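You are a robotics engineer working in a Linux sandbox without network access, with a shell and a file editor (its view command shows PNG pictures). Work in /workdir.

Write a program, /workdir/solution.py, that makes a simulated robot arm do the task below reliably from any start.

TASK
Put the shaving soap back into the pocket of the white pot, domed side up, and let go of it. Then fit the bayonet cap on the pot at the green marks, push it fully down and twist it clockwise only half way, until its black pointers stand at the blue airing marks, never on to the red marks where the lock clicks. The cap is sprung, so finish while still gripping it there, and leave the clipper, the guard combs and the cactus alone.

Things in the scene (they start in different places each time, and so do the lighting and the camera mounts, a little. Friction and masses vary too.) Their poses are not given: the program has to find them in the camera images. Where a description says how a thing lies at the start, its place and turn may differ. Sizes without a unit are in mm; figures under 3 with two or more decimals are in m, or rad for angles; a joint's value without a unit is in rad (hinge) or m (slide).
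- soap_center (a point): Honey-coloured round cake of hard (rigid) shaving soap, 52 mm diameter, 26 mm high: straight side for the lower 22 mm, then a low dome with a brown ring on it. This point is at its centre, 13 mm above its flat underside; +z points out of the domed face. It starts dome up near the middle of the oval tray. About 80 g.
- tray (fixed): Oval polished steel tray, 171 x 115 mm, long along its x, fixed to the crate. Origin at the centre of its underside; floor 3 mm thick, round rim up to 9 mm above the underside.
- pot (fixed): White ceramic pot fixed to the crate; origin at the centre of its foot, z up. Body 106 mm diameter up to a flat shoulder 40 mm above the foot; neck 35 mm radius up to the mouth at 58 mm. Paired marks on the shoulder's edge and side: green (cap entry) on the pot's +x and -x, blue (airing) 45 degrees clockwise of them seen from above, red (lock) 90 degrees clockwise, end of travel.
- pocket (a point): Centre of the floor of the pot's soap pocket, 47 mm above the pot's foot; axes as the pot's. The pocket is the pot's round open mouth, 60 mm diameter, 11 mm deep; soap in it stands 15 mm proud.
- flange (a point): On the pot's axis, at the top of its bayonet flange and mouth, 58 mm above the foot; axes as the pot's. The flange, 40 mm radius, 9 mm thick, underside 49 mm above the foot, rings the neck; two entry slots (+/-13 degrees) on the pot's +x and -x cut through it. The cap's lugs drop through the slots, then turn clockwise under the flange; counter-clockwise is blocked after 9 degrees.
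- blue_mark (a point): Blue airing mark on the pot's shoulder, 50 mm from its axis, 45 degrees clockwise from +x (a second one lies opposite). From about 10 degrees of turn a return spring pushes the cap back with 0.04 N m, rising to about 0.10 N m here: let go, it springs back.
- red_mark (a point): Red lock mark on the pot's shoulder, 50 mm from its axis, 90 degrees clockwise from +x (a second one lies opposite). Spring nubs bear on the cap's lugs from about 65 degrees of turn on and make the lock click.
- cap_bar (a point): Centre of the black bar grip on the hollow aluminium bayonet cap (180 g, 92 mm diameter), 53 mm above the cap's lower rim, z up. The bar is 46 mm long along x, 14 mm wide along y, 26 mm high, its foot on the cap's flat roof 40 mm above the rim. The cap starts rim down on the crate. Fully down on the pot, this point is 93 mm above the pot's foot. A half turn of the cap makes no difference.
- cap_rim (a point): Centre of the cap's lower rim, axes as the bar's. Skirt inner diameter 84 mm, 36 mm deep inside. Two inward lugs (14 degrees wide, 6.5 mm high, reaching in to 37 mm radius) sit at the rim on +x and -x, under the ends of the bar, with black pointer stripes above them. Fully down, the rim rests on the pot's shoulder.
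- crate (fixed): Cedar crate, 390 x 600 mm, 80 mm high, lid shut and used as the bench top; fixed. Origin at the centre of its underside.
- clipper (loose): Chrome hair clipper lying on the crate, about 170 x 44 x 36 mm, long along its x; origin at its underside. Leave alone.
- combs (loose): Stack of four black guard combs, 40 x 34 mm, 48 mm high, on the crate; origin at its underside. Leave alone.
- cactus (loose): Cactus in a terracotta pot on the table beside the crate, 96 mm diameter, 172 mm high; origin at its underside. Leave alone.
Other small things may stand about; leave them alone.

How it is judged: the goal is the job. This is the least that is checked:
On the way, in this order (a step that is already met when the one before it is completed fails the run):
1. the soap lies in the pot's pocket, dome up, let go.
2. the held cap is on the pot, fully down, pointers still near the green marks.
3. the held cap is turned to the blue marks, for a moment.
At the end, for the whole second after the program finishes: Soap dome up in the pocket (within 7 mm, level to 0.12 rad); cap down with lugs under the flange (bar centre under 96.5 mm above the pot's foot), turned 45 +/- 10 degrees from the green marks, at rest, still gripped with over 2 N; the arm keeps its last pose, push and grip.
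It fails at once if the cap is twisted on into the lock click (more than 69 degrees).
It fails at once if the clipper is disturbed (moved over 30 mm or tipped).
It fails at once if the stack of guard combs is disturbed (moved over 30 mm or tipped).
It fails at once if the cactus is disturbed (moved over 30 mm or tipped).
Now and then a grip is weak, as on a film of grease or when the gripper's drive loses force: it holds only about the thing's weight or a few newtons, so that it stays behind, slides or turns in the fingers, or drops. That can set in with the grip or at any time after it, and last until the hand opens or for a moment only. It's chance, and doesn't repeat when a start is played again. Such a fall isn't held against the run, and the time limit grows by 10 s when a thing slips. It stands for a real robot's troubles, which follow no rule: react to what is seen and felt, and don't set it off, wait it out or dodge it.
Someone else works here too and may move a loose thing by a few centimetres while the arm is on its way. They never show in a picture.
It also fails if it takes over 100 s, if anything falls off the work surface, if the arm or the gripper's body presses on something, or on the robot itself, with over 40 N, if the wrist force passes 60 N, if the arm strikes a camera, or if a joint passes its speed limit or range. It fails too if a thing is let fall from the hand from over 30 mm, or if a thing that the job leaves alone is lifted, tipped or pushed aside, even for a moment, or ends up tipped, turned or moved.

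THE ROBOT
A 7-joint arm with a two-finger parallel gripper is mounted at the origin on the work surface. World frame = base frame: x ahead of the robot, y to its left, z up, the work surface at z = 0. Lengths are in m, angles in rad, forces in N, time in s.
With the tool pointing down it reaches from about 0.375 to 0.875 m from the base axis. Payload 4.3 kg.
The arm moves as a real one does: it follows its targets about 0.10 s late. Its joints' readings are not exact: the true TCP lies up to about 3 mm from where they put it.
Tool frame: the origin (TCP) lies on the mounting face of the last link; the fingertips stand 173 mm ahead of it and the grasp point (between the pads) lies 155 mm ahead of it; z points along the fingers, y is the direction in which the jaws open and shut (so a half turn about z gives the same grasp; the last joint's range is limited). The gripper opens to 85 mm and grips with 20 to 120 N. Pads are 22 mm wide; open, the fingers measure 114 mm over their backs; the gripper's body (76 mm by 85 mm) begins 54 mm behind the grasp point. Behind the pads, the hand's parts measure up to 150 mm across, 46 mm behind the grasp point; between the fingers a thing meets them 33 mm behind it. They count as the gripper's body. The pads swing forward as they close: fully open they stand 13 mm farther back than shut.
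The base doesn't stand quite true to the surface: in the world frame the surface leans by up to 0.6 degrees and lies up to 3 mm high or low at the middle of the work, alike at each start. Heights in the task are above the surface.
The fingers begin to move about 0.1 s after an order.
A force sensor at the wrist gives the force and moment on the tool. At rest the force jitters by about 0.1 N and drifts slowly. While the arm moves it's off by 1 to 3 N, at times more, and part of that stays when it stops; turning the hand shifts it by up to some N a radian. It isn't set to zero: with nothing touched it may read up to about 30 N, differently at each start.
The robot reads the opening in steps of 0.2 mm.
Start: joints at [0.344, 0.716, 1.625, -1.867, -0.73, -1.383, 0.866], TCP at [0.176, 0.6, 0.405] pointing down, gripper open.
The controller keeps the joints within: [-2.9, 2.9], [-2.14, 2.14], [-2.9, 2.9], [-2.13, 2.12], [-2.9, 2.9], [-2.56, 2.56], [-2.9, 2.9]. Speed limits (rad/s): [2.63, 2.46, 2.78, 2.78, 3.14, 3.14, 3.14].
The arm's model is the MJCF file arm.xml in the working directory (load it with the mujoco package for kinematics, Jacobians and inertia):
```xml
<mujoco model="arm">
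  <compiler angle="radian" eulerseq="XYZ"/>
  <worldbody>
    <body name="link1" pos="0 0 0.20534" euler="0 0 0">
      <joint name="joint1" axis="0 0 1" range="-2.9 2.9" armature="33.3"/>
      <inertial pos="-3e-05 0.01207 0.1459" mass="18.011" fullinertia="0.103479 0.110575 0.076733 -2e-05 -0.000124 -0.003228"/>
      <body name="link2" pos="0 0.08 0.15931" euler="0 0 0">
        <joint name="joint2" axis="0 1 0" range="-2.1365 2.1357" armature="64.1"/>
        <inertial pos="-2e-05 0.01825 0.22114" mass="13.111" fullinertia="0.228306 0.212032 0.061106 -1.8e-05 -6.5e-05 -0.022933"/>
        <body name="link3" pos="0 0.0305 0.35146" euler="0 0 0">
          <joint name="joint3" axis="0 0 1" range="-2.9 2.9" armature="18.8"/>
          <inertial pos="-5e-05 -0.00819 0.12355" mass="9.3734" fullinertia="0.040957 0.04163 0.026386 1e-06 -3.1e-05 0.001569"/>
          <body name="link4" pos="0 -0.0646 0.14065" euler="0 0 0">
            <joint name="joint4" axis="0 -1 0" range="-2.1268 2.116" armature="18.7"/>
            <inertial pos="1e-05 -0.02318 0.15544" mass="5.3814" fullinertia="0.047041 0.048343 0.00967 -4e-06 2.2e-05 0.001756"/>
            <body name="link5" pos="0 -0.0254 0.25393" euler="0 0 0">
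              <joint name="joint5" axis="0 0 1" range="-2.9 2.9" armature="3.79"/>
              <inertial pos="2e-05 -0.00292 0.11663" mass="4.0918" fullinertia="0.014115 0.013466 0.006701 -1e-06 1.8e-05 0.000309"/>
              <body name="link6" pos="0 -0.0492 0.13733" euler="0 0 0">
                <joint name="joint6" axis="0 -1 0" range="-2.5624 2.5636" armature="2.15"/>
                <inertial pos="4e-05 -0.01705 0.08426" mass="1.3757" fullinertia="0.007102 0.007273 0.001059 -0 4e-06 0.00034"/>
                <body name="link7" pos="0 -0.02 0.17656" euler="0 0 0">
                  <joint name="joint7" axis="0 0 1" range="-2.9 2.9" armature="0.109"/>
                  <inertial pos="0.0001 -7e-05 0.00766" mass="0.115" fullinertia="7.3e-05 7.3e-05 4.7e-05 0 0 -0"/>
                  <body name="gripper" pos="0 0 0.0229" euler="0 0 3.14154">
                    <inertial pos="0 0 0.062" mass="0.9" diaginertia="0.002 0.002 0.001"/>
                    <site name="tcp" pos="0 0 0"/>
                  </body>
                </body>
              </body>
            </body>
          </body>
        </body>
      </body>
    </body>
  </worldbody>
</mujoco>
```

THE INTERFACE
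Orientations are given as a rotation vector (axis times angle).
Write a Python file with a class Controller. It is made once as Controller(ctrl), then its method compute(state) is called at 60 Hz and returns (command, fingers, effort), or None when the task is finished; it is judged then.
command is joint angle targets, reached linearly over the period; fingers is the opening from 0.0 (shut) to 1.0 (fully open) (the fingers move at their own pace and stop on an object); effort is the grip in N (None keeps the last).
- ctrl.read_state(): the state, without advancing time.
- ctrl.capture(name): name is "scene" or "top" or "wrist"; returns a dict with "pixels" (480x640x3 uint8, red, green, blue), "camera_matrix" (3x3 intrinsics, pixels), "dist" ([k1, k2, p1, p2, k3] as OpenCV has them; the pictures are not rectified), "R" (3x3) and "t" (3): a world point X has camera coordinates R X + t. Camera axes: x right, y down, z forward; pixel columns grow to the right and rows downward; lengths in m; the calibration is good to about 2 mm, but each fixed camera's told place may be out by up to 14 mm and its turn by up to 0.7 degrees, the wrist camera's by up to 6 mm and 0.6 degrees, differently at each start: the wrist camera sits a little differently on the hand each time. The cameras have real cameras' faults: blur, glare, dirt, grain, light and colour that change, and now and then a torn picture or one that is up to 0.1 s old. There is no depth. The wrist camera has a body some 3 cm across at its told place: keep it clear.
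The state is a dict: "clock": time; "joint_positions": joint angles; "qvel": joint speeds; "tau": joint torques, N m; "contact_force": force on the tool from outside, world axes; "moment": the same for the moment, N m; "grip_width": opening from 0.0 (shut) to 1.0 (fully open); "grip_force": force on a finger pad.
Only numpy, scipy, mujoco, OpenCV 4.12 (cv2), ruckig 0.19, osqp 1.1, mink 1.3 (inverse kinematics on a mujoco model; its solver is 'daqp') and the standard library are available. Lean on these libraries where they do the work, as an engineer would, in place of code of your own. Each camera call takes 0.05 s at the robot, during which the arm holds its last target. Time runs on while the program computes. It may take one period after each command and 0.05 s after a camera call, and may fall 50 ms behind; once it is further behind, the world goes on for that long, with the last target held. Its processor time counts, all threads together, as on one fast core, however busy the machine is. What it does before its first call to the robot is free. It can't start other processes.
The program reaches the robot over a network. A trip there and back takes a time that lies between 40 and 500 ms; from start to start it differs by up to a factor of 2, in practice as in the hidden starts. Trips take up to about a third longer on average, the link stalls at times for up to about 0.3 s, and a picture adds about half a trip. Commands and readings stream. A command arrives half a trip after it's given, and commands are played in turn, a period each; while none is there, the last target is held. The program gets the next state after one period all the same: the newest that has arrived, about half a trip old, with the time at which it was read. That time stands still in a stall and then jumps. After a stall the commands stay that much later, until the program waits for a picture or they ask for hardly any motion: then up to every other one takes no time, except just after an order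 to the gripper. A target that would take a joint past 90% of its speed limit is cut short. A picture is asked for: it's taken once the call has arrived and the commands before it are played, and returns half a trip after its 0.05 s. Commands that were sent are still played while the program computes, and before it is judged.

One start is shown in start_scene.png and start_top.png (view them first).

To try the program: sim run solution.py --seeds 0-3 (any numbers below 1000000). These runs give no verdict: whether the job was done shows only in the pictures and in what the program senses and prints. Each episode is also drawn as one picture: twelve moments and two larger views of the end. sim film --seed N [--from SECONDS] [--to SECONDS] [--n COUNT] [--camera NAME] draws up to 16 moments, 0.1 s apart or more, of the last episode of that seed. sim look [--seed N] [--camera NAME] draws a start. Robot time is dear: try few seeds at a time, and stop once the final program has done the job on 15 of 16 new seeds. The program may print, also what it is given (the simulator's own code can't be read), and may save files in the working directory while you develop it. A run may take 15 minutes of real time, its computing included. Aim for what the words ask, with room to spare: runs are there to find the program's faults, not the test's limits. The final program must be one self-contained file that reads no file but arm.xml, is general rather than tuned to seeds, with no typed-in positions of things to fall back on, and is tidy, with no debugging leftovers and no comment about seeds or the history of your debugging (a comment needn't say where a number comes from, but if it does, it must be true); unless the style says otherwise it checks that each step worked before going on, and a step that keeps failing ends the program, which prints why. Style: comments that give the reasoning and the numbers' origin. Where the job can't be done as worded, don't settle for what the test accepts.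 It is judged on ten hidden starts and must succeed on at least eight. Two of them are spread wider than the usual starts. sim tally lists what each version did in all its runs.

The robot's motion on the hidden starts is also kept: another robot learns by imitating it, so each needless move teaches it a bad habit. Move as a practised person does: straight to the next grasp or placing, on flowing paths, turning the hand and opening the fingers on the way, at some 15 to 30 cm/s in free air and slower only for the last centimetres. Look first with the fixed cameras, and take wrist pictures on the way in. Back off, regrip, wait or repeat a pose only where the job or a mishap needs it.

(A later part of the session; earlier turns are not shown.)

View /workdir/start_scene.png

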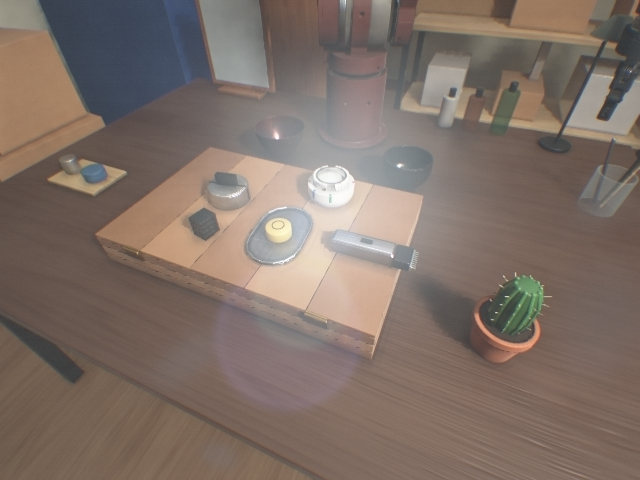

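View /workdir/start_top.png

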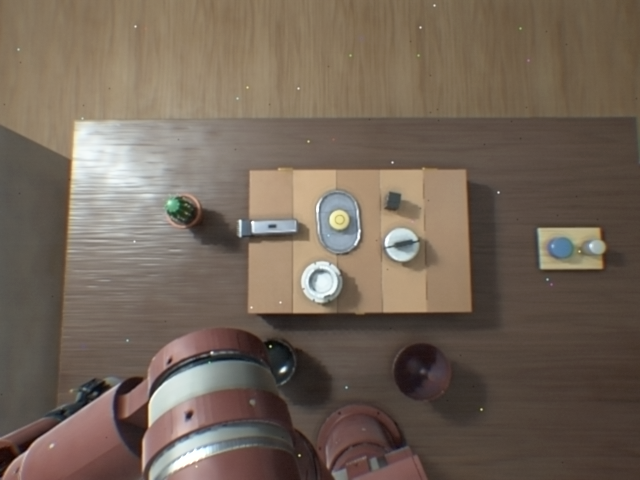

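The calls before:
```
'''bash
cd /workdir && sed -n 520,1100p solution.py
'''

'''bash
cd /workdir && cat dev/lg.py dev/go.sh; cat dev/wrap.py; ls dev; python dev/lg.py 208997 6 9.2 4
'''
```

```text
            return Fit(start, 0., {})
        offset, clarity = probes.best_edges()
        J = probes.jacobian()
        strayed = start.inverse() @ pose
        strayed = np.r_[strayed.p, cv2.Rodrigues(strayed.R)[0].ravel()]
        step = np.zeros(6)
        for scale in np.linspace(reach / 2, 1., 5):
            # Neighbouring samples err alike, so each counts as good to 1.5 px only.
            weight = clarity / (1 + ((offset - J @ step) / scale) ** 2) ** 2 / 1.5 ** 2
            step = np.linalg.solve(J.T * weight @ J + stiffness, J.T * weight @ offset - stiffness @ strayed)
        pose = pose.nudged(step)
    hit = clarity * (abs(offset - J @ step) < 1.5)
    support = hit.mean() * min(1., probes.visible / .3)     # a mere sliver proves little
    return Fit(pose, support, {i: hit[probes.part == i].mean() for i in np.unique(probes.part)})


# side: height of the straight side; disc: height at which the thing looks most like a disc.
Kind = collections.namedtuple("Kind", "name radius height side disc width outline score")
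SOAP = Kind("soap", SOAP_R, SOAP_H, 22 * MM, 12 * MM, 2 * SOAP_R, soap_outline, soap_score)
POT = Kind("pot", POT_R, MOUTH, SHOULDER, 38 * MM, None, pot_outline, pot_score)
CAP = Kind("cap", CAP_R, BAR_TOP, 38 * MM, CAP_ROOF, BAR_WIDTH, cap_outline, cap_score)


def locate(view, kind, foot, within, heights=(0.,), tilt=.3 * DEG):
    """Find a thing within `within` of `foot`, standing at one of these heights above it."""
    best = Fit(Pose.upright(foot), 0., {})
    for z in foot[2] + np.array(heights):
        plan = Plan(view, foot[:2], within + kind.radius + 5 * MM, z + kind.disc, 2 * MM)
        for place, _ in plan.peaks(kind.score(plan) * plan.near(foot, within), 2):
            pose = Pose.upright([*place, z])
            if kind is POT:     # the dots are small: centre the body before looking for them
                pose = fit(view, pot_body, pose, [5 * MM] * 3 + [FIXED] * 3, (10, 5)).pose
                pose = Pose.upright(pose.p, pot_yaw(view, pose.p))
            elif kind is CAP:
                pose = Pose.upright(pose.p, cap_yaw(view, pose.p))
            found = fit(view, kind.outline, pose, [8 * MM] * 3 + [tilt, tilt, 5 * DEG], (10, 6, 4, 3))
            if found.pose.tilt < TILTED:    # stand it upright about the part that was seen
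                disc = np.array([0, 0, kind.disc])
                found = found._replace(pose=Pose.upright(found.pose.apply(disc) - disc, found.pose.yaw))
            best = max(best, found, key=lambda f: f.support)
            if best.support > CLEAR:
                return best
    return best


def locate_held(view, kind, expected, hanging=True):
    """Find the held thing. Between flat pads it can slide along x and z and turn about y."""
    slides = box(np.arange(-8, 9) * MM, [0], np.arange(-10, 11, 2) * MM, [0], [0], [0])

    def refine(outline, pose, turn=FIXED):
        return fit(view, outline, pose, [2 * MM, .7 * MM, 2 * MM, FIXED, turn, .5 * DEG])

    # A slip is believed only if it explains clearly more of the picture.
    best = refine(kind.outline, expected)
    slid = refine(kind.outline, slide(view, kind.outline, expected, slides))
    if slid.support > best.support + .1:
        best = slid
    if not hanging:
        return best
    outline = hanging_cap_outline if kind is CAP else kind.outline
    turned = refine(outline, best.pose, 3 * DEG)
    if turned.support < CLEAR or min(turned.parts.values()) < .3:
        pads = Pose.upright([0, 0, GRIP_HEIGHT[kind.name] + 5 * MM])
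        for pitch in np.array([-4, 4, -9, 9, -15, 15, -22, 22]) * DEG:
            guess = (expected @ pads).nudged([0, 0, 0, 0, pitch, 0]) @ pads.inverse()
            found = refine(outline, slide(view, outline, guess, slides), 3 * DEG)
            if found.support > turned.support + .1:
                turned = found
    has_turned = abs((expected.inverse() @ turned.pose).pitch) > TILTED
    return turned if has_turned and turned.support > best.support - .05 else best


# ==== Arm and paths =============================================================

def elbow_for(radius):
    """Joint 3: upright, but leaning over close to the base, with a rounded onset.

    By the arm's model, joint 4 runs out at 0.44 m with joint 3 at 0, and at 0.37 m with it at -0.5.
    """
    return -6 * .01 * np.logaddexp(0, (NEAREST - radius) / .01)


class Arm:
    """Kinematics. The spare freedom is used up by holding joint 3 at a given angle."""

    def __init__(self):
        model = mujoco.MjModel.from_xml_path("arm.xml")
        self.read, self.solved = mink.Configuration(model), mink.Configuration(model)
        self.reach = mink.FrameTask("tcp", "site", position_cost=1., orientation_cost=.5)
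        self.posture = mink.PostureTask(model, [1e-3, 1e-3, .1, 1e-3, 1e-3, 1e-3, 1e-3])
        self.limits = [mink.ConfigurationLimit(model, min_distance_from_limits=.02)]

    def tcp(self, joints):
        self.read.update(np.asarray(joints))
        site = self.read.data.site("tcp")
        return Pose(site.xmat.reshape(3, 3), site.xpos)

    def solve(self, joints, pose, elbow):
        self.solved.update(joints)
        self.reach.set_target(mink.SE3.from_rotation_and_translation(mink.SO3.from_matrix(pose.R), pose.p))
        self.posture.set_target(np.r_[joints[:2], elbow, joints[3:]])
        for _ in range(2):
            step = mink.solve_ik(self.solved, [self.reach, self.posture], 1., "daqp", limits=self.limits)
            self.solved.integrate_inplace(step, 1.)
        return self.solved.q


def progress(distance, limits, start_speed=0., end_speed=0.):
    """The share of a jerk-limited stroke that is done after each period."""
    if distance < .02 * MM:
        return np.ones(1)
    job = ruckig.InputParameter(1)
    job.current_velocity, job.target_position, job.target_velocity = [start_speed], [distance], [end_speed]
    job.max_velocity, job.max_acceleration, job.max_jerk = ([limit] for limit in limits)
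    stroke = ruckig.Trajectory(1)
    ruckig.Ruckig(1).calculate(job, stroke)
    times = np.minimum(DT * np.arange(1, stroke.duration / DT + 1), stroke.duration)
    return np.array([stroke.at_time(t)[0][0] for t in times]) / distance


def level_stroke(start, goal, limits):
    """Shifts from `start` that bring all but the height to `goal`, keeping off the base."""
    change = (goal - start) * [1, 1, 0, 1, 1]
    nearest = min(NEAREST, np.hypot(*start[:2]), np.hypot(*goal[:2]))
    middle = (start + goal)[:2] / 2

    def shifts(share, bow):
        shift = share[:, None] * change
        shift[:, :2] += (4 * bow * share * (1 - share))[:, None] * middle / np.hypot(*middle)
        return shift

    shares = np.linspace(0, 1, 201)
    for bow in np.arange(0, .3, .01):
        curve = start[:2] + shifts(shares, bow)[:, :2]
        if np.linalg.norm(curve, axis=1).min() > nearest - 5 * MM:
            break
    # Pace it by the way along the curve, or by the turn where that takes longer.
    steps = np.linalg.norm(np.diff(curve, axis=0), axis=1)
    way = np.r_[0, np.cumsum(np.maximum(steps, TURN_ARM * abs(change[3:]).max() * shares[1] + 1e-9))]
    return shifts(np.interp(progress(way[-1], limits), way / way[-1], shares), bow)


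def upright_stroke(rise, limits, start_speed=0., end_speed=0.):
    return progress(abs(rise), limits, start_speed, end_speed)[:, None] * [0, 0, rise, 0, 0]


def flowing_path(start, goal, clear, across=TRAVEL, down=LIFT, slack=10 * MM, end_speed=0.):
    """Up, across and down as one curve: the three strokes overlap in time.

    Below the height `clear` the path keeps within `slack` of being straight above
    its start or its goal.
    """
    level = level_stroke(start, goal, across)
    # A turn counts by how far it moves the fingers or the cap's lugs.
    gone = np.hypot(level[:, 0], level[:, 1]) + 40 * MM * abs(level[:, 3:]).sum(1)
    top = max(start[2], goal[2], clear + 5 * MM if gone[-1] > slack else 0)
    up, fall = upright_stroke(top - start[2], LIFT), upright_stroke(goal[2] - top, down, 0., end_speed)
    level_at = max(0, np.sum(start[2] + up[:, 2] < clear) - np.sum(gone < slack))
    fall_at = max(len(up) - 1, level_at + np.sum(gone < gone[-1] - slack) - np.sum(top + fall[:, 2] > clear))
    if end_speed:
        fall_at = max(fall_at, level_at + len(level) - len(fall))
    ticks = np.arange(max(len(up), level_at + len(level), fall_at + len(fall)))
    path = np.tile(start, (len(ticks), 1))
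    for begin, stroke in ((0, up), (level_at, level), (fall_at, fall)):
        path[begin:] += stroke[np.minimum(ticks[begin:] - begin, len(stroke) - 1)]
    return path


# ==== The job ===================================================================

class Mishap(Exception):
    """A step went wrong, and may be tried again from where the arm now is."""


class Hopeless(Exception):
    """The job can't be finished."""


class Controller:
    def __init__(self, ctrl):
        self.ctrl, self.arm = ctrl, Arm()
        self.state = ctrl.read_state()
        self.joints = np.array(self.state["joint_positions"])
        tcp = self.arm.tcp(self.joints)
        self.target = np.r_[tcp.p, tcp.yaw, 0.]
        # The arm starts with its elbow out sideways; it comes upright during the first swing.
        self.unwinding = iter(self.joints[2] * (1 - progress(abs(self.joints[2]), UNWIND)))
        self.opening, self.effort = JAW_SPAN, CARRY_GRIP
        self.rest_force = np.array(self.state["contact_force"])
        self.picture_times = []         # how long each wrist picture took, to gauge the link
        self.mount = None               # the wrist camera's told pose in the tool frame
        self.mount_errors = []          # what each picture of the open pads says about it
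        self.top = self.clutter = None  # the top camera's plan, and what is in the fingers' way
        self.crate = CRATE_TOP          # height of the lid, as the arm's readings have it
        self.places = {}                # name -> the best known pose of the thing's foot
        self.exact = set()              # names of those that the wrist camera has measured
        self.strayed = set()            # things let go or lost, which may lie anyhow
        self.held = self.grip = None    # what is in the hand, and its pose in the tool frame
        self.doubtful = False           # the held thing may not be lined up: feel the way in
        self.steps = self.job()

    def compute(self, state):
        self.state = state
        try:
            next(self.steps)
        except StopIteration:
            return None
        elbow = next(self.unwinding, 0.) + elbow_for(np.hypot(*self.target[:2]))
        self.joints = self.arm.solve(self.joints, hand_pose(self.target), elbow)
        return self.joints, self.opening / JAW_SPAN, self.effort

    def job(self):
        try:
            self.survey()
            yield from self.persist(self.stow_soap, "putting the soap in the pocket")
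            yield from self.persist(self.fit_cap, "fitting the cap")
        except Hopeless as reason:
            print(f"Stopped: {reason}.")

    def persist(self, step, name):
        for _ in range(TRIES):
            try:
                return (yield from step())
            except Mishap as mishap:
                print(f"{self.state['clock']:.1f} s, {name}: {mishap}.")
            if not self.held and self.width < JAW_SPAN - MM:
                self.opening = JAW_SPAN
                yield from self.wait(RELEASE_TIME)
        raise Hopeless(f"{name} failed {TRIES} times")

    # ---- Senses ----

    @property
    def tcp(self):
        return self.arm.tcp(self.state["joint_positions"])

    @property
    def width(self):
        return self.state["grip_width"] * JAW_SPAN

    @property
    def firm(self):
        return self.state["grip_force"] > WEAK_GRIP

    @property
    def force(self):
        return np.asarray(self.state["contact_force"]) - self.rest_force

    @property
    def lag(self):
        """Seconds from a command to the reading of its effect: a trip, and 0.1 for the servo.

        A picture takes 0.05 s and one and a half trips.
        """
        return (np.median(self.picture_times) - .05) / 1.5 + .1

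    def capture(self, name):
        for _ in range(2):
            before = self.state["clock"]
            shot = self.ctrl.capture(name)
            self.state = self.ctrl.read_state()
            if name == "wrist":
                self.picture_times.append(self.state["clock"] - before)
            if not is_torn(shot["pixels"]):
                break
        return View(shot)

    def survey(self):
        """Rough places from the top camera, and the wrist camera's seat, before moving."""
        # A find that stays doubtful is still tried: the wrist camera checks it.
        for _ in range(3):
            margin = self.read_top(self.capture("top"))
            if margin > 1.5:
                break
        if margin <= 1:
            raise Hopeless("the top camera doesn't show the soap, the pot and the cap")
        view = self.capture("wrist")
        self.mount = self.tcp.inverse() @ view.camera
        self.prepare(view)

    def read_top(self, view):
        """Find the three things on the crate. Returns the least ratio of a find to its runner-up."""
        plan = self.top = Plan(view, (.58, 0.), (.32, .5), CRATE_TOP + SHOULDER, 2.5 * MM)
        inset = crate_inset(view, plan)
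        free, margins = inset > 20 * MM, []
        # At the start there is steel all round the soap, and the tray keeps it off the crate's edge.
        steel = plan.mean(plan.grey, SOAP_R + 5 * MM, SOAP_R + 20 * MM) - np.median(plan.grey[free])
        in_tray = steel.clip(0) * (inset > 35 * MM)
        # The pot last: the tray and the cap are pale and round as well.
        for kind, z, where in ((SOAP, TRAY_FLOOR, in_tray), (CAP, 0, 1), (POT, 0, 1)):
            (place, score), (_, rival) = plan.peaks(kind.score(plan) * where * free, 2)
            margins.append(score / (rival + 1e-9))
            free &= ~plan.near(place, 80 * MM)
            self.places[kind.name] = Pose.upright([*place, CRATE_TOP + z])
        cap = self.places["cap"].p
        self.places["cap"] = Pose.upright(cap, cap_yaw(view, cap))
        self.clutter = clutter_map(plan, self.places["soap"].p[:2], self.places["pot"].p[:2])
        return min(margins)

    def prepare(self, view):
        """Put a wrist view's camera where it really sits, and mask the fingers.

        The told seat is out by up to 6 mm. Shifting the camera until the pads appear
        where they are also cancels its turn error at about the depth of a grasp.
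        """
        view.hand = view.camera @ self.mount.inverse()
        if self.width > JAW_SPAN - .3 * MM:
            shifts = np.arange(-7, 8) * MM
            pose = slide(view, pad_outline, view.hand, box(shifts, shifts, shifts[1::2], [0], [0], [0]))
            pads = fit(view, pad_outline, pose, [5 * MM] * 3 + [FIXED] * 3)
            if pads.support > CLEAR and min(pads.parts.values()) > .4:
                self.mount_errors.append((view.hand.inverse() @ pads.pose).p)
        if self.mount_errors:
            view.camera.p -= view.hand.R @ np.median(self.mount_errors, axis=0)
        view.block_fingers(self.width)
        return view

    def look(self, read):
        """Wrist pictures, until `read` finds all it looks for. Returns the hand's pose and its fits.

        One picture is enough unless it is a poor one.
        """
        yield from self.wait(.2)        # the arm trails by 0.1 s, and a picture may be as old
        tries = []
        for _ in range(3):
            view = self.prepare(self.capture("wrist"))
            fits = read(view)
            tries.append((min(found.support for found in fits), view.hand, fits))
            if tries[-1][0] > CLEAR or (self.held and not self.still_held()):
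                break
            yield
        return max(tries, key=lambda entry: entry[0])[1:]

    def settle_place(self, kind, pose):
        """Record a wrist measurement.

        The top camera errs alike for all things, so a thing's first measurement also
        corrects the rough places, unless it is so far out that it was probably moved.
        """
        error = (pose.p - self.places[kind.name].p) * [1, 1, 0]
        if kind.name not in self.exact and (kind is POT or np.linalg.norm(error) < 22 * MM):
            self.top.grid += error
            for name in self.places.keys() - self.exact:
                self.places[name].p += error
        self.exact.add(kind.name)
        self.places[kind.name] = pose

    def zero_force(self):
        self.rest_force = np.array(self.state["contact_force"])

    # ---- Moves ----

    def wait(self, seconds):
        for _ in range(round(seconds / DT)):
            yield

    def wait_for_news(self, seconds=0.):
        """Hold until the readings show the last command's effect, and `seconds` more."""
        until = self.state["clock"] + self.lag + seconds
        while self.state["clock"] < until:
            yield

    def still_held(self):
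        """While the fingers are on the thing, keep track of where it is."""
        if self.width < self.held.width - 6 * MM:
            return False
        self.places[self.held.name] = self.tcp @ self.grip
        return True

    def update_grip(self, seen):
        """Without a slip the grasp and the picture are about equally exact, so average them."""
        change = self.grip.inverse() @ seen
        if np.linalg.norm(change.p) < 2.5 * MM and change.tilt < DEG:
            seen = self.grip.nudged([*change.p / 2, 0, 0, change.yaw / 2])
        self.grip = seen

    def lose_hold(self, why):
        name = self.held.name
        self.strayed.add(name)
        self.held, self.doubtful = None, False
        return Mishap(f"the {name} {why}")

    def follow(self, path, limit=BUMP):
        """Play a path; stop if the load is lost, and draw back if the force passes `limit`."""
        news = self.state["clock"] + self.lag + .15     # until then, forces tell of the move before
        for k, target in enumerate(path):
            if self.held and not self.still_held():
                mishap = self.lose_hold("slipped out of the fingers")
                # Brake along the path within 0.3 s.
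                for at in k - 1 + np.cumsum(np.linspace(1, 0, 18)):
                    self.target = np.array([np.interp(at, range(len(path)), axis) for axis in path.T])
                    yield
                raise mishap
            if self.state["clock"] > news and np.linalg.norm(self.force) > limit:
                yield from self.recoil()
                raise Mishap("the hand met something")
            self.target = target.copy()
            yield

    def recoil(self):
        """Back to just above where the contact was felt, but never downwards."""
        felt = self.tcp.p
        start, goal = self.target, np.r_[felt[:2], max(felt[2] + 3 * MM, self.target[2]), self.target[3:]]
        self.doubtful = self.held is not None
        for share in progress(np.linalg.norm(goal - start), RECOIL):
            self.target = start + share * (goal - start)
            yield
        yield from self.wait_for_news(.2)

    def close(self):
        """Shut the fingers and wait for the grip to be felt; 20 mm take them some 0.25 s."""
        self.opening = 0.
        latest = self.state["clock"] + self.lag + .6
        yield from self.wait_for_news(.2)
        while not self.firm and self.state["clock"] < latest:
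            yield

    def travel(self, goal, clear):
        yield from self.follow(flowing_path(self.target, goal, clear))

    def hovering(self, place, height, yaw):
        """The target that puts the open fingertips this high above the crate."""
        return np.r_[place[:2], self.crate + height + tip_reach(JAW_SPAN), yaw, 0.]

    def holding_at(self, foot, yaw):
        """The target that puts the held thing upright at `foot`, with the hand at this yaw."""
        hanging = hand_pose(np.r_[0, 0, 0, yaw, 0]) @ self.grip
        lean = np.arctan2(hanging.R[:, 2] @ polar(1., yaw), hanging.R[2, 2])
        target = np.r_[0, 0, 0, yaw, -lean]
        target[:3] = foot - hand_pose(target).apply(self.grip.p)
        return target

    def on_pot(self, height):
        return self.places["pot"].p + [0, 0, height]

    def grasp_yaw(self, kind):
        """The yaw to take a thing with: little turning, and room for the fingers."""
        place, now = self.places[kind.name], self.target[3]
        if kind is CAP:
            entries = yaws_in_range(self.places["pot"].yaw, self.places["pot"].p, AIRING_TURN)
            twins = yaws_in_range(place.yaw, place.p, AIRING_TURN if self.cap_is_down(place) else 0.)
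            return min(twins, key=lambda y: abs(y - now) + .9 * abs(entries - y).min())
        near = self.top.near(place.p, 85 * MM)
        offsets, clutter = self.top.grid[near] - place.p, self.clutter[near]

        def cost(yaw):
            # The fingers' backs reach 57 mm out; the rest of this strip is a margin.
            along, across = abs(offsets @ Pose.upright(np.zeros(3), yaw).R).T[:2]
            return clutter[(along < 25 * MM) & (across > SOAP_R)].mean() + .08 * abs(yaw - now)

        yaws = now + np.arange(-12, 13) * 15 * DEG
        return min(yaws[abs(yaws - bearing(place.p)) < YAW_RANGE], key=cost)

    # ---- Steps ----

    def sight(self, kind):
        """Go above a loose thing with the hand open and find its exact pose."""
        name, lost = kind.name, kind.name in self.strayed
        self.opening = JAW_SPAN
        if lost:
            # It lies on the crate, on the tray's rim or on the pot.
            foot = np.r_[self.places[name].p[:2], self.crate]
            heights = [0, 20 * MM, SHOULDER, MOUTH]
            if apart(foot, self.places["pot"].p) < POT_R:
                heights.reverse()
            search = dict(within=.1, heights=heights, tilt=6 * DEG)
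            hover, yaw = POCKET + SOAP_H + kind.height + 10 * MM, self.target[3]
        else:
            foot = np.r_[self.places[name].p[:2], self.crate + (TRAY_FLOOR if kind is SOAP else 0)]
            # The top camera's error, and a push by the other worker.
            search = dict(within=.08)
            hover, yaw = HOVER[name], self.grasp_yaw(kind)

        def look_from(height):
            goal = self.hovering(foot, height, yaw)
            # From afar keep high until over the crate: the cactus may be on the way.
            far = self.target[2] > goal[2] + 40 * MM
            yield from self.travel(goal, goal[2] + (20 * MM if far else -5 * MM))
            _, (found,) = yield from self.look(lambda view: [locate(view, kind, foot, **search)])
            return found

        found = yield from look_from(hover)
        if found.support < PASSABLE:
            # From higher up the picture takes in more, but is too coarse to grasp by.
            search["within"] = .22
            found = yield from look_from(hover + .15)
            if found.support < PASSABLE:
                raise Hopeless(f"the {name} isn't to be seen the right way up on the crate")
            self.places[name] = found.pose
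            raise Mishap(f"the {name} wasn't where it was expected")
        self.zero_force()
        if not self.mount_errors:
            raise Mishap("the pads don't show, so the wrist camera's seat is unknown")
        if kind is SOAP and max(found.parts.get(1, 0), found.parts.get(2, 0)) < .3:
            raise Hopeless("the soap lies dome down, and this program can't turn it over")
        if not self.exact:
            self.crate = found.pose.p[2] - TRAY_FLOOR
        self.settle_place(kind, found.pose)

    def grasp(self, kind):
        """Come down on a sighted thing, narrowing the fingers on the way, and grip it."""
        pose = self.places[kind.name]
        spot = pose.apply(np.array([0, 0, GRIP_HEIGHT[kind.name]]))
        yaw = self.target[3]
        if kind.name in self.strayed or apart(spot, self.target) > 30 * MM:
            yaw = self.grasp_yaw(kind)
        elif kind is CAP:
            yaw += wrap(pose.yaw - yaw, np.pi)
        goal = np.r_[spot + [0, 0, tip_reach(kind.width)], yaw, 0.]
        self.opening, self.effort = kind.width + 20 * MM, CARRY_GRIP
        clear = pose.p[2] + kind.height + 8 * MM + tip_reach(self.opening)
        yield from self.follow(flowing_path(self.target, goal, clear, LIFT, REACH, 3 * MM), JAM)
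        yield from self.close()
        if abs(self.width - kind.width) < 4 * MM and not self.firm:
            # The thing still stands where it did, so a fresh grip on the spot is enough.
            print(f"{self.state['clock']:.1f} s: the grip on the {kind.name} is weak; gripping anew.")
            self.opening = kind.width + 20 * MM
            yield from self.wait(.5)
            yield from self.close()
        self.held = kind
        if abs(self.width - kind.width) > 4 * MM:
            raise self.lose_hold("wasn't caught squarely")
        if not self.firm:
            raise self.lose_hold("is gripped only weakly")
        # Closing has centred the thing between the pads and squared it to them.
        hand = hand_pose(self.target) @ FLIP
        local = hand.inverse() @ pose
        lean = np.arctan2(local.R[0, 2], local.R[2, 2])
        self.grip = FLIP @ Pose.upright(local.p * [1, 0, 1]).nudged([0, 0, 0, 0, lean, 0])

    def carry_to_pot(self, yaw):
        """Bring the held thing above the pot; measure both in one picture, so that errors cancel."""
        kind, pot = self.held, self.places["pot"]
        foot = np.r_[pot.p[:2], self.crate]

        def read(view):
            held = locate_held(view, kind, view.hand @ self.grip)
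            view.block_thing(kind, held.pose)
            if "pot" in self.exact:     # little of it shows past the cap, so only trim its pose
                spread = [.5 * MM, .5 * MM, .2 * MM, FIXED, FIXED, .4 * DEG]
                return held, fit(view, pot_outline, pot, spread)
            return held, locate(view, POT, foot, .06)

        for back in (0., 50 * MM):      # from further back the held thing hides less of the pot
            goal = self.holding_at(foot + polar(-back, yaw, CARRY[kind.name]), yaw)
            yield from self.travel(goal, goal[2] - 8 * MM)
            hand, (held, seen) = yield from self.look(read)
            if not self.still_held():
                raise self.lose_hold("slipped out of the fingers")
            if seen.support > PASSABLE:
                break
        else:
            raise Mishap("the pot doesn't show")
        self.zero_force()
        self.settle_place(POT, seen.pose)
        if held.support > PASSABLE:
            self.update_grip(hand.inverse() @ held.pose)
        else:
            self.doubtful = True

    def creep_speed(self):
        """As fast as keeps the force under TOUCH_PEAK by the time a touch is answered."""
        stiffness = 30e3 * (.55 / np.hypot(*self.target[:2])) ** 1.5    # N/m; measured at 0.55 m
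        return TOUCH_PEAK / (stiffness * self.lag)

    def creep(self, lowest):
        """Go down until a touch is felt; False if there is none by the height `lowest`."""
        clock, stalled = self.state["clock"], 0
        while self.target[2] > lowest and self.force[2] < TOUCH:
            if not self.still_held():
                raise self.lose_hold("slipped out of the fingers")
            stalled = stalled + 1 if self.state["clock"] == clock else 0
            clock = self.state["clock"]
            if stalled < 3:             # don't push on blind while the link stalls
                self.target[2] -= self.creep_speed() * DT
            yield
        until = self.state["clock"] + self.lag
        while self.force[2] < TOUCH and self.state["clock"] < until:
            yield
        return self.force[2] >= TOUCH
```

```text
import sys,pickle; sys.path.insert(0,'dev')
from kin import *
np.set_printoptions(precision=1,suppress=True,linewidth=170); a=Arm()
D=pickle.load(open('data/r_%s.pkl'%sys.argv[1],'rb')); t0,t1,n=float(sys.argv[2]),float(sys.argv[3]),int(sys.argv[4])
for i,l in enumerate(D['log']):
    if t0<l[0]['clock']<t1 and i%n==0: P=a.fk(l[0]['joint_positions']); print('%.2f'%l[0]['clock'],l[1][:3]*1e3,'%.1f'%np.degrees(l[1][3]),P[0]*1e3,'F',l[4],'w %.1f g %.1f o %.0f'%(l[0]['grip_width']*85,l[0]['grip_force'],l[3]*1e3))
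#!/bin/bash
cd /workdir; cat solution.py dev/wrap.py $2 > dev/logged.py; sim run dev/logged.py --seeds $1

import pickle as _pk
np.set_printoptions(precision=1,suppress=True,linewidth=170)
_Base=Controller
class _Ctl:
    def __init__(s,c,o): s.c,s.o=c,o
    def read_state(s): return s.c.read_state()
    def capture(s,n):
        r=s.c.capture(n); s.o.shots.append(dict(r,cam=n,state=s.c.read_state(),target=s.o.target.copy(),grip=None if s.o.grip is None else (s.o.grip.R,s.o.grip.p),held=s.o.held and s.o.held.name,places={k:(v.R,v.p) for k,v in s.o.places.items()})); return r
class Controller(_Base):
    def __init__(s,c):
        s.shots=[]; s.log=[]; super().__init__(_Ctl(c,s))
    def say(s,*a): print('%5.1f'%s.state['clock'],*a)
    def survey(s):
        super().survey(); s.say('lag %.2f'%s.lag,{k:v.p[:2]*1e3 for k,v in s.places.items()},'capyaw %.0f'%(s.places['cap'].yaw/DEG)); s.id=int(abs(s.places['soap'].p[0]*4e5+s.places['pot'].p[1]*400)); print('id',s.id)
    def look(s,read):
        n=len(s.shots); hand,fits=yield from super().look(read)
        s.say('look x%d'%(len(s.shots)-n),*['| %s y%.1f t%.1f s%.2f'%(f.pose.p*1e3,f.pose.yaw/DEG,f.pose.tilt/DEG,f.support) for f in fits])
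        if s.held: d=(hand@s.grip).inverse()@fits[0].pose; print('        vs expected',d.p*1e3,'pitch %.1f'%(d.pitch/DEG),'grip %.1f N %.1f mm'%(s.state['grip_force'],s.width*1e3),'F',s.force, 'dpot',(fits[-1].pose.p-s.places['pot'].p)*1e3)
        return hand,fits
    def creep(s,lo):
        r=yield from super().creep(lo); s.say('creep',r,'foot-seat %.1f'%(((s.tcp@s.grip).p[2]-s.on_pot(SHOULDER)[2])*1e3),s.force,'r %.2f'%np.hypot(*s.target[:2])); return r
    def lower(s,goal,depth,end_speed=0.):
        s.entry=(goal.copy(),goal[2]+depth)
        yield from super().lower(goal,depth,end_speed)
    entry=None
    def compute(s,st):
        if s.entry is not None and s.tcp.p[2]<s.entry[1]: s.say('entry servo err',(s.tcp.p-s.entry[0][:3])[:2]*1e3); s.entry=None
        r=super().compute(st); s.log.append((st,s.target.copy(),s.joints.copy(),s.opening,s.force))
        if r is None:
            print('mount',np.array(s.mount_errors).ravel()*1e3); _pk.dump(dict(shots=s.shots,log=s.log),open('/workdir/data/r_%d.pkl'%getattr(s,'id',0),'wb'))
        return r
a_vision.py
b_probe.py
ba.py
cal.py
go.sh
inj_drop.py
inj_jam.py
inj_weak.py
kin.py
lg.py
logged.py
mont.py
probe0.py
probe1.py
probe2.py
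probe3.py
t1.py
t10.py
t11.py
t12.py
t2.py
t3.py
t4.py
t5.py
t6.py
t7.py
t8.py
t9.py
tools.py
topdet.py
wrap.py
6.02 [521.9 158.2 267.6] 73.6 [521.5 158.1 266.7] F [ 0.1  0.2 -0.2] w 72.1 g 0.0 o 0
6.05 [521.9 158.2 267.6] 73.6 [521.5 158.1 266.7] F [ 0.1  0.3 -0.3] w 72.1 g 0.0 o 0
6.14 [521.9 158.2 267.6] 73.6 [521.5 158.1 266.7] F [ 0.3  0.2 -0.1] w 65.1 g 0.0 o 0
6.22 [521.9 158.2 267.6] 73.6 [521.5 158.3 266.7] F [0.7 0.  0.1] w 52.9 g 0.0 o 0
6.28 [521.9 158.2 267.6] 73.6 [521.6 158.3 266.7] F [ 0.3 -2.1 15.7] w 50.8 g 18.6 o 0
6.36 [521.9 158.2 267.6] 73.6 [521.6 158.3 266.8] F [ 0.2 -2.6 12.7] w 50.8 g 18.5 o 0
6.42 [521.9 158.2 267.6] 73.6 [521.6 158.3 266.8] F [-0.2 -2.7 12.8] w 50.8 g 18.5 o 0
6.49 [521.9 158.2 267.6] 73.6 [521.5 158.3 266.8] F [-0.1 -2.7 12.6] w 50.8 g 18.5 o 0
6.57 [521.9 158.2 267.6] 73.6 [521.6 158.3 266.8] F [-0.1 -2.6 12.9] w 50.8 g 18.5 o 0
6.59 [521.9 158.2 267.6] 73.6 [521.5 158.3 266.8] F [ 0.2 -2.6 12.7] w 50.8 g 18.5 o 0
6.70 [521.9 158.2 267.6] 73.6 [521.6 158.3 266.8] F [ 0.3 -2.5 12.7] w 50.8 g 18.5 o 0
6.76 [521.9 158.2 267.6] 73.6 [521.6 158.3 266.8] F [ 0.  -2.6 12.8] w 50.8 g 18.5 o 72
6.83 [521.9 158.2 267.6] 73.6 [521.6 158.3 266.8] F [-0.  -2.5 12.8] w 50.8 g 18.5 o 72
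6.89 [521.9 158.2 267.6] 73.6 [521.6 158.3 266.8] F [-0.  -2.6 12.7] w 50.8 g 18.5 o 72
6.96 [521.9 158.2 267.6] 73.6 [521.5 158.3 266.8] F [ 0.1 -2.7 12.8] w 50.8 g 18.5 o 72
7.01 [521.9 158.2 267.6] 73.6 [521.6 158.3 266.8] F [-0.1 -2.7 12.8] w 50.8 g 18.5 o 72
7.09 [521.9 158.2 267.6] 73.6 [521.6 158.3 266.8] F [-0.1 -2.6 12.8] w 50.8 g 18.5 o 72
7.16 [521.9 158.2 267.6] 73.6 [521.6 158.3 266.8] F [ 0.1 -2.9 12.3] w 50.8 g 18.5 o 72
7.22 [521.9 158.2 267.6] 73.6 [521.5 158.3 266.7] F [-0.3  0.3 -0.5] w 52.2 g 0.0 o 0
7.28 [521.9 158.2 267.6] 73.6 [521.5 158.3 266.7] F [ 0.   0.1 -0.2] w 61.5 g 0.0 o 0
7.33 [521.9 158.2 267.6] 73.6 [521.5 158.3 266.7] F [ 0.1  0.  -0. ] w 68.5 g 0.0 o 0
7.42 [521.9 158.2 267.6] 73.6 [521.5 158.3 266.7] F [ 0.4  0.  -0.3] w 72.1 g 0.0 o 0
7.50 [521.9 158.2 267.6] 73.6 [521.5 158.3 266.8] F [ 0.  -0.1 -0.2] w 72.1 g 0.0 o 0
7.57 [521.9 158.2 267.6] 73.6 [521.6 158.3 267. ] F [ 0.2  0.  -0.1] w 72.1 g 0.0 o 0
7.62 [521.9 158.2 267.6] 73.6 [521.6 158.4 267.2] F [-0.  -0.1 -0.1] w 72.1 g 0.0 o 0
7.67 [521.9 158.2 267.6] 73.6 [521.6 158.4 267.4] F [-0.3  0.  -0.1] w 72.1 g 0.0 o 0
7.74 [521.9 158.2 267.6] 73.6 [521.7 158.4 267.5] F [-0.1 -0.  -0.3] w 68.5 g 0.0 o 0
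7.79 [521.9 158.2 267.6] 73.6 [521.7 158.4 267.5] F [ 0.1  0.  -0.2] w 61.5 g 0.0 o 0
7.89 [521.9 158.2 267.6] 73.6 [521.7 158.4 267.6] F [-1.7 -0.7 14.3] w 50.8 g 18.6 o 0
7.94 [521.9 158.2 267.7] 73.6 [521.7 158.4 267.7] F [-1.9 -0.8  8.5] w 50.8 g 19.2 o 0
8.02 [521.9 158.2 268.4] 73.6 [521.7 158.4 267.7] F [-1.3 -0.6  4.9] w 50.8 g 19.9 o 0
8.09 [521.9 158.2 270.7] 73.6 [521.7 158.4 267.7] F [ 0.  -0.2 -0.8] w 50.6 g 21.3 o 0
8.16 [521.9 158.2 275.4] 73.6 [521.7 158.4 267.7] F [0.2 0.  0.3] w 51.3 g 5.3 o 0
8.21 [521.9 158.2 282.9] 73.6 [521.7 158.4 267.7] F [-0.4  0.1 -0.6] w 51.5 g 3.0 o 0
8.28 [521.9 158.2 292.3] 73.6 [521.7 158.4 267.7] F [-0.1  0.1 -0.4] w 51.5 g 2.7 o 0
8.32 [521.9 158.  302.8] 73.6 [521.7 158.4 267.7] F [ 0.1 -0.1 -0.4] w 51.5 g 2.7 o 0
8.41 [521.5 157.2 313.5] 73.6 [521.7 158.4 267.7] F [-0.2 -0.2 -0.5] w 51.5 g 2.6 o 0
8.48 [520.7 155.1 323.5] 73.6 [521.7 158.4 267.9] F [-0.4 -0.  -0.5] w 51.5 g 2.6 o 0
8.53 [519.  150.8 332. ] 73.6 [521.9 158.5 268.7] F [-0.2 -0.1 -0.8] w 51.5 g 2.5 o 0
8.62 [516.3 143.9 337.9] 73.6 [520.8 158.  272.5] F [ 0.4  0.1 -2. ] w 51.5 g 1.6 o 0
8.70 [512.4 134.  341.1] 73.6 [519.1 157.3 279.4] F [-0.1 -0.8 -1.3] w 49.0 g 0.0 o 0
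8.76 [507.7 122.1 342.4] 73.6 [519.  157.3 287.9] F [-0.4 -0.8 -1.1] w 40.0 g 0.0 o 0
8.83 [503.6 111.6 342.6] 73.6 [520.1 157.8 301.4] F [-0.  -0.5  0.1] w 28.2 g 0.0 o 0
8.88 [500.6 104.  342.6] 73.6 [520.6 157.9 309.1] F [ 0.5 -0.5 -0. ] w 21.7 g 0.0 o 0
8.88 [498.9  99.9 342.6] 73.6 [520.6 157.9 309.1] F [ 0.5 -0.5 -0. ] w 21.7 g 0.0 o 0
8.88 [498.7  99.2 342.6] 73.6 [520.6 157.9 309.1] F [ 0.5 -0.5 -0. ] w 21.7 g 0.0 o 85
9.08 [498.7  99.2 342.6] 73.6 [518.6 150.2 339.9] F [-0.3  0.2  0.1] w 0.0 g 0.0 o 85
9.16 [498.7  99.2 342.6] 73.6 [517.3 141.9 344.9] F [ 0.5 -0.   0.6] w 0.0 g 0.0 o 85
```

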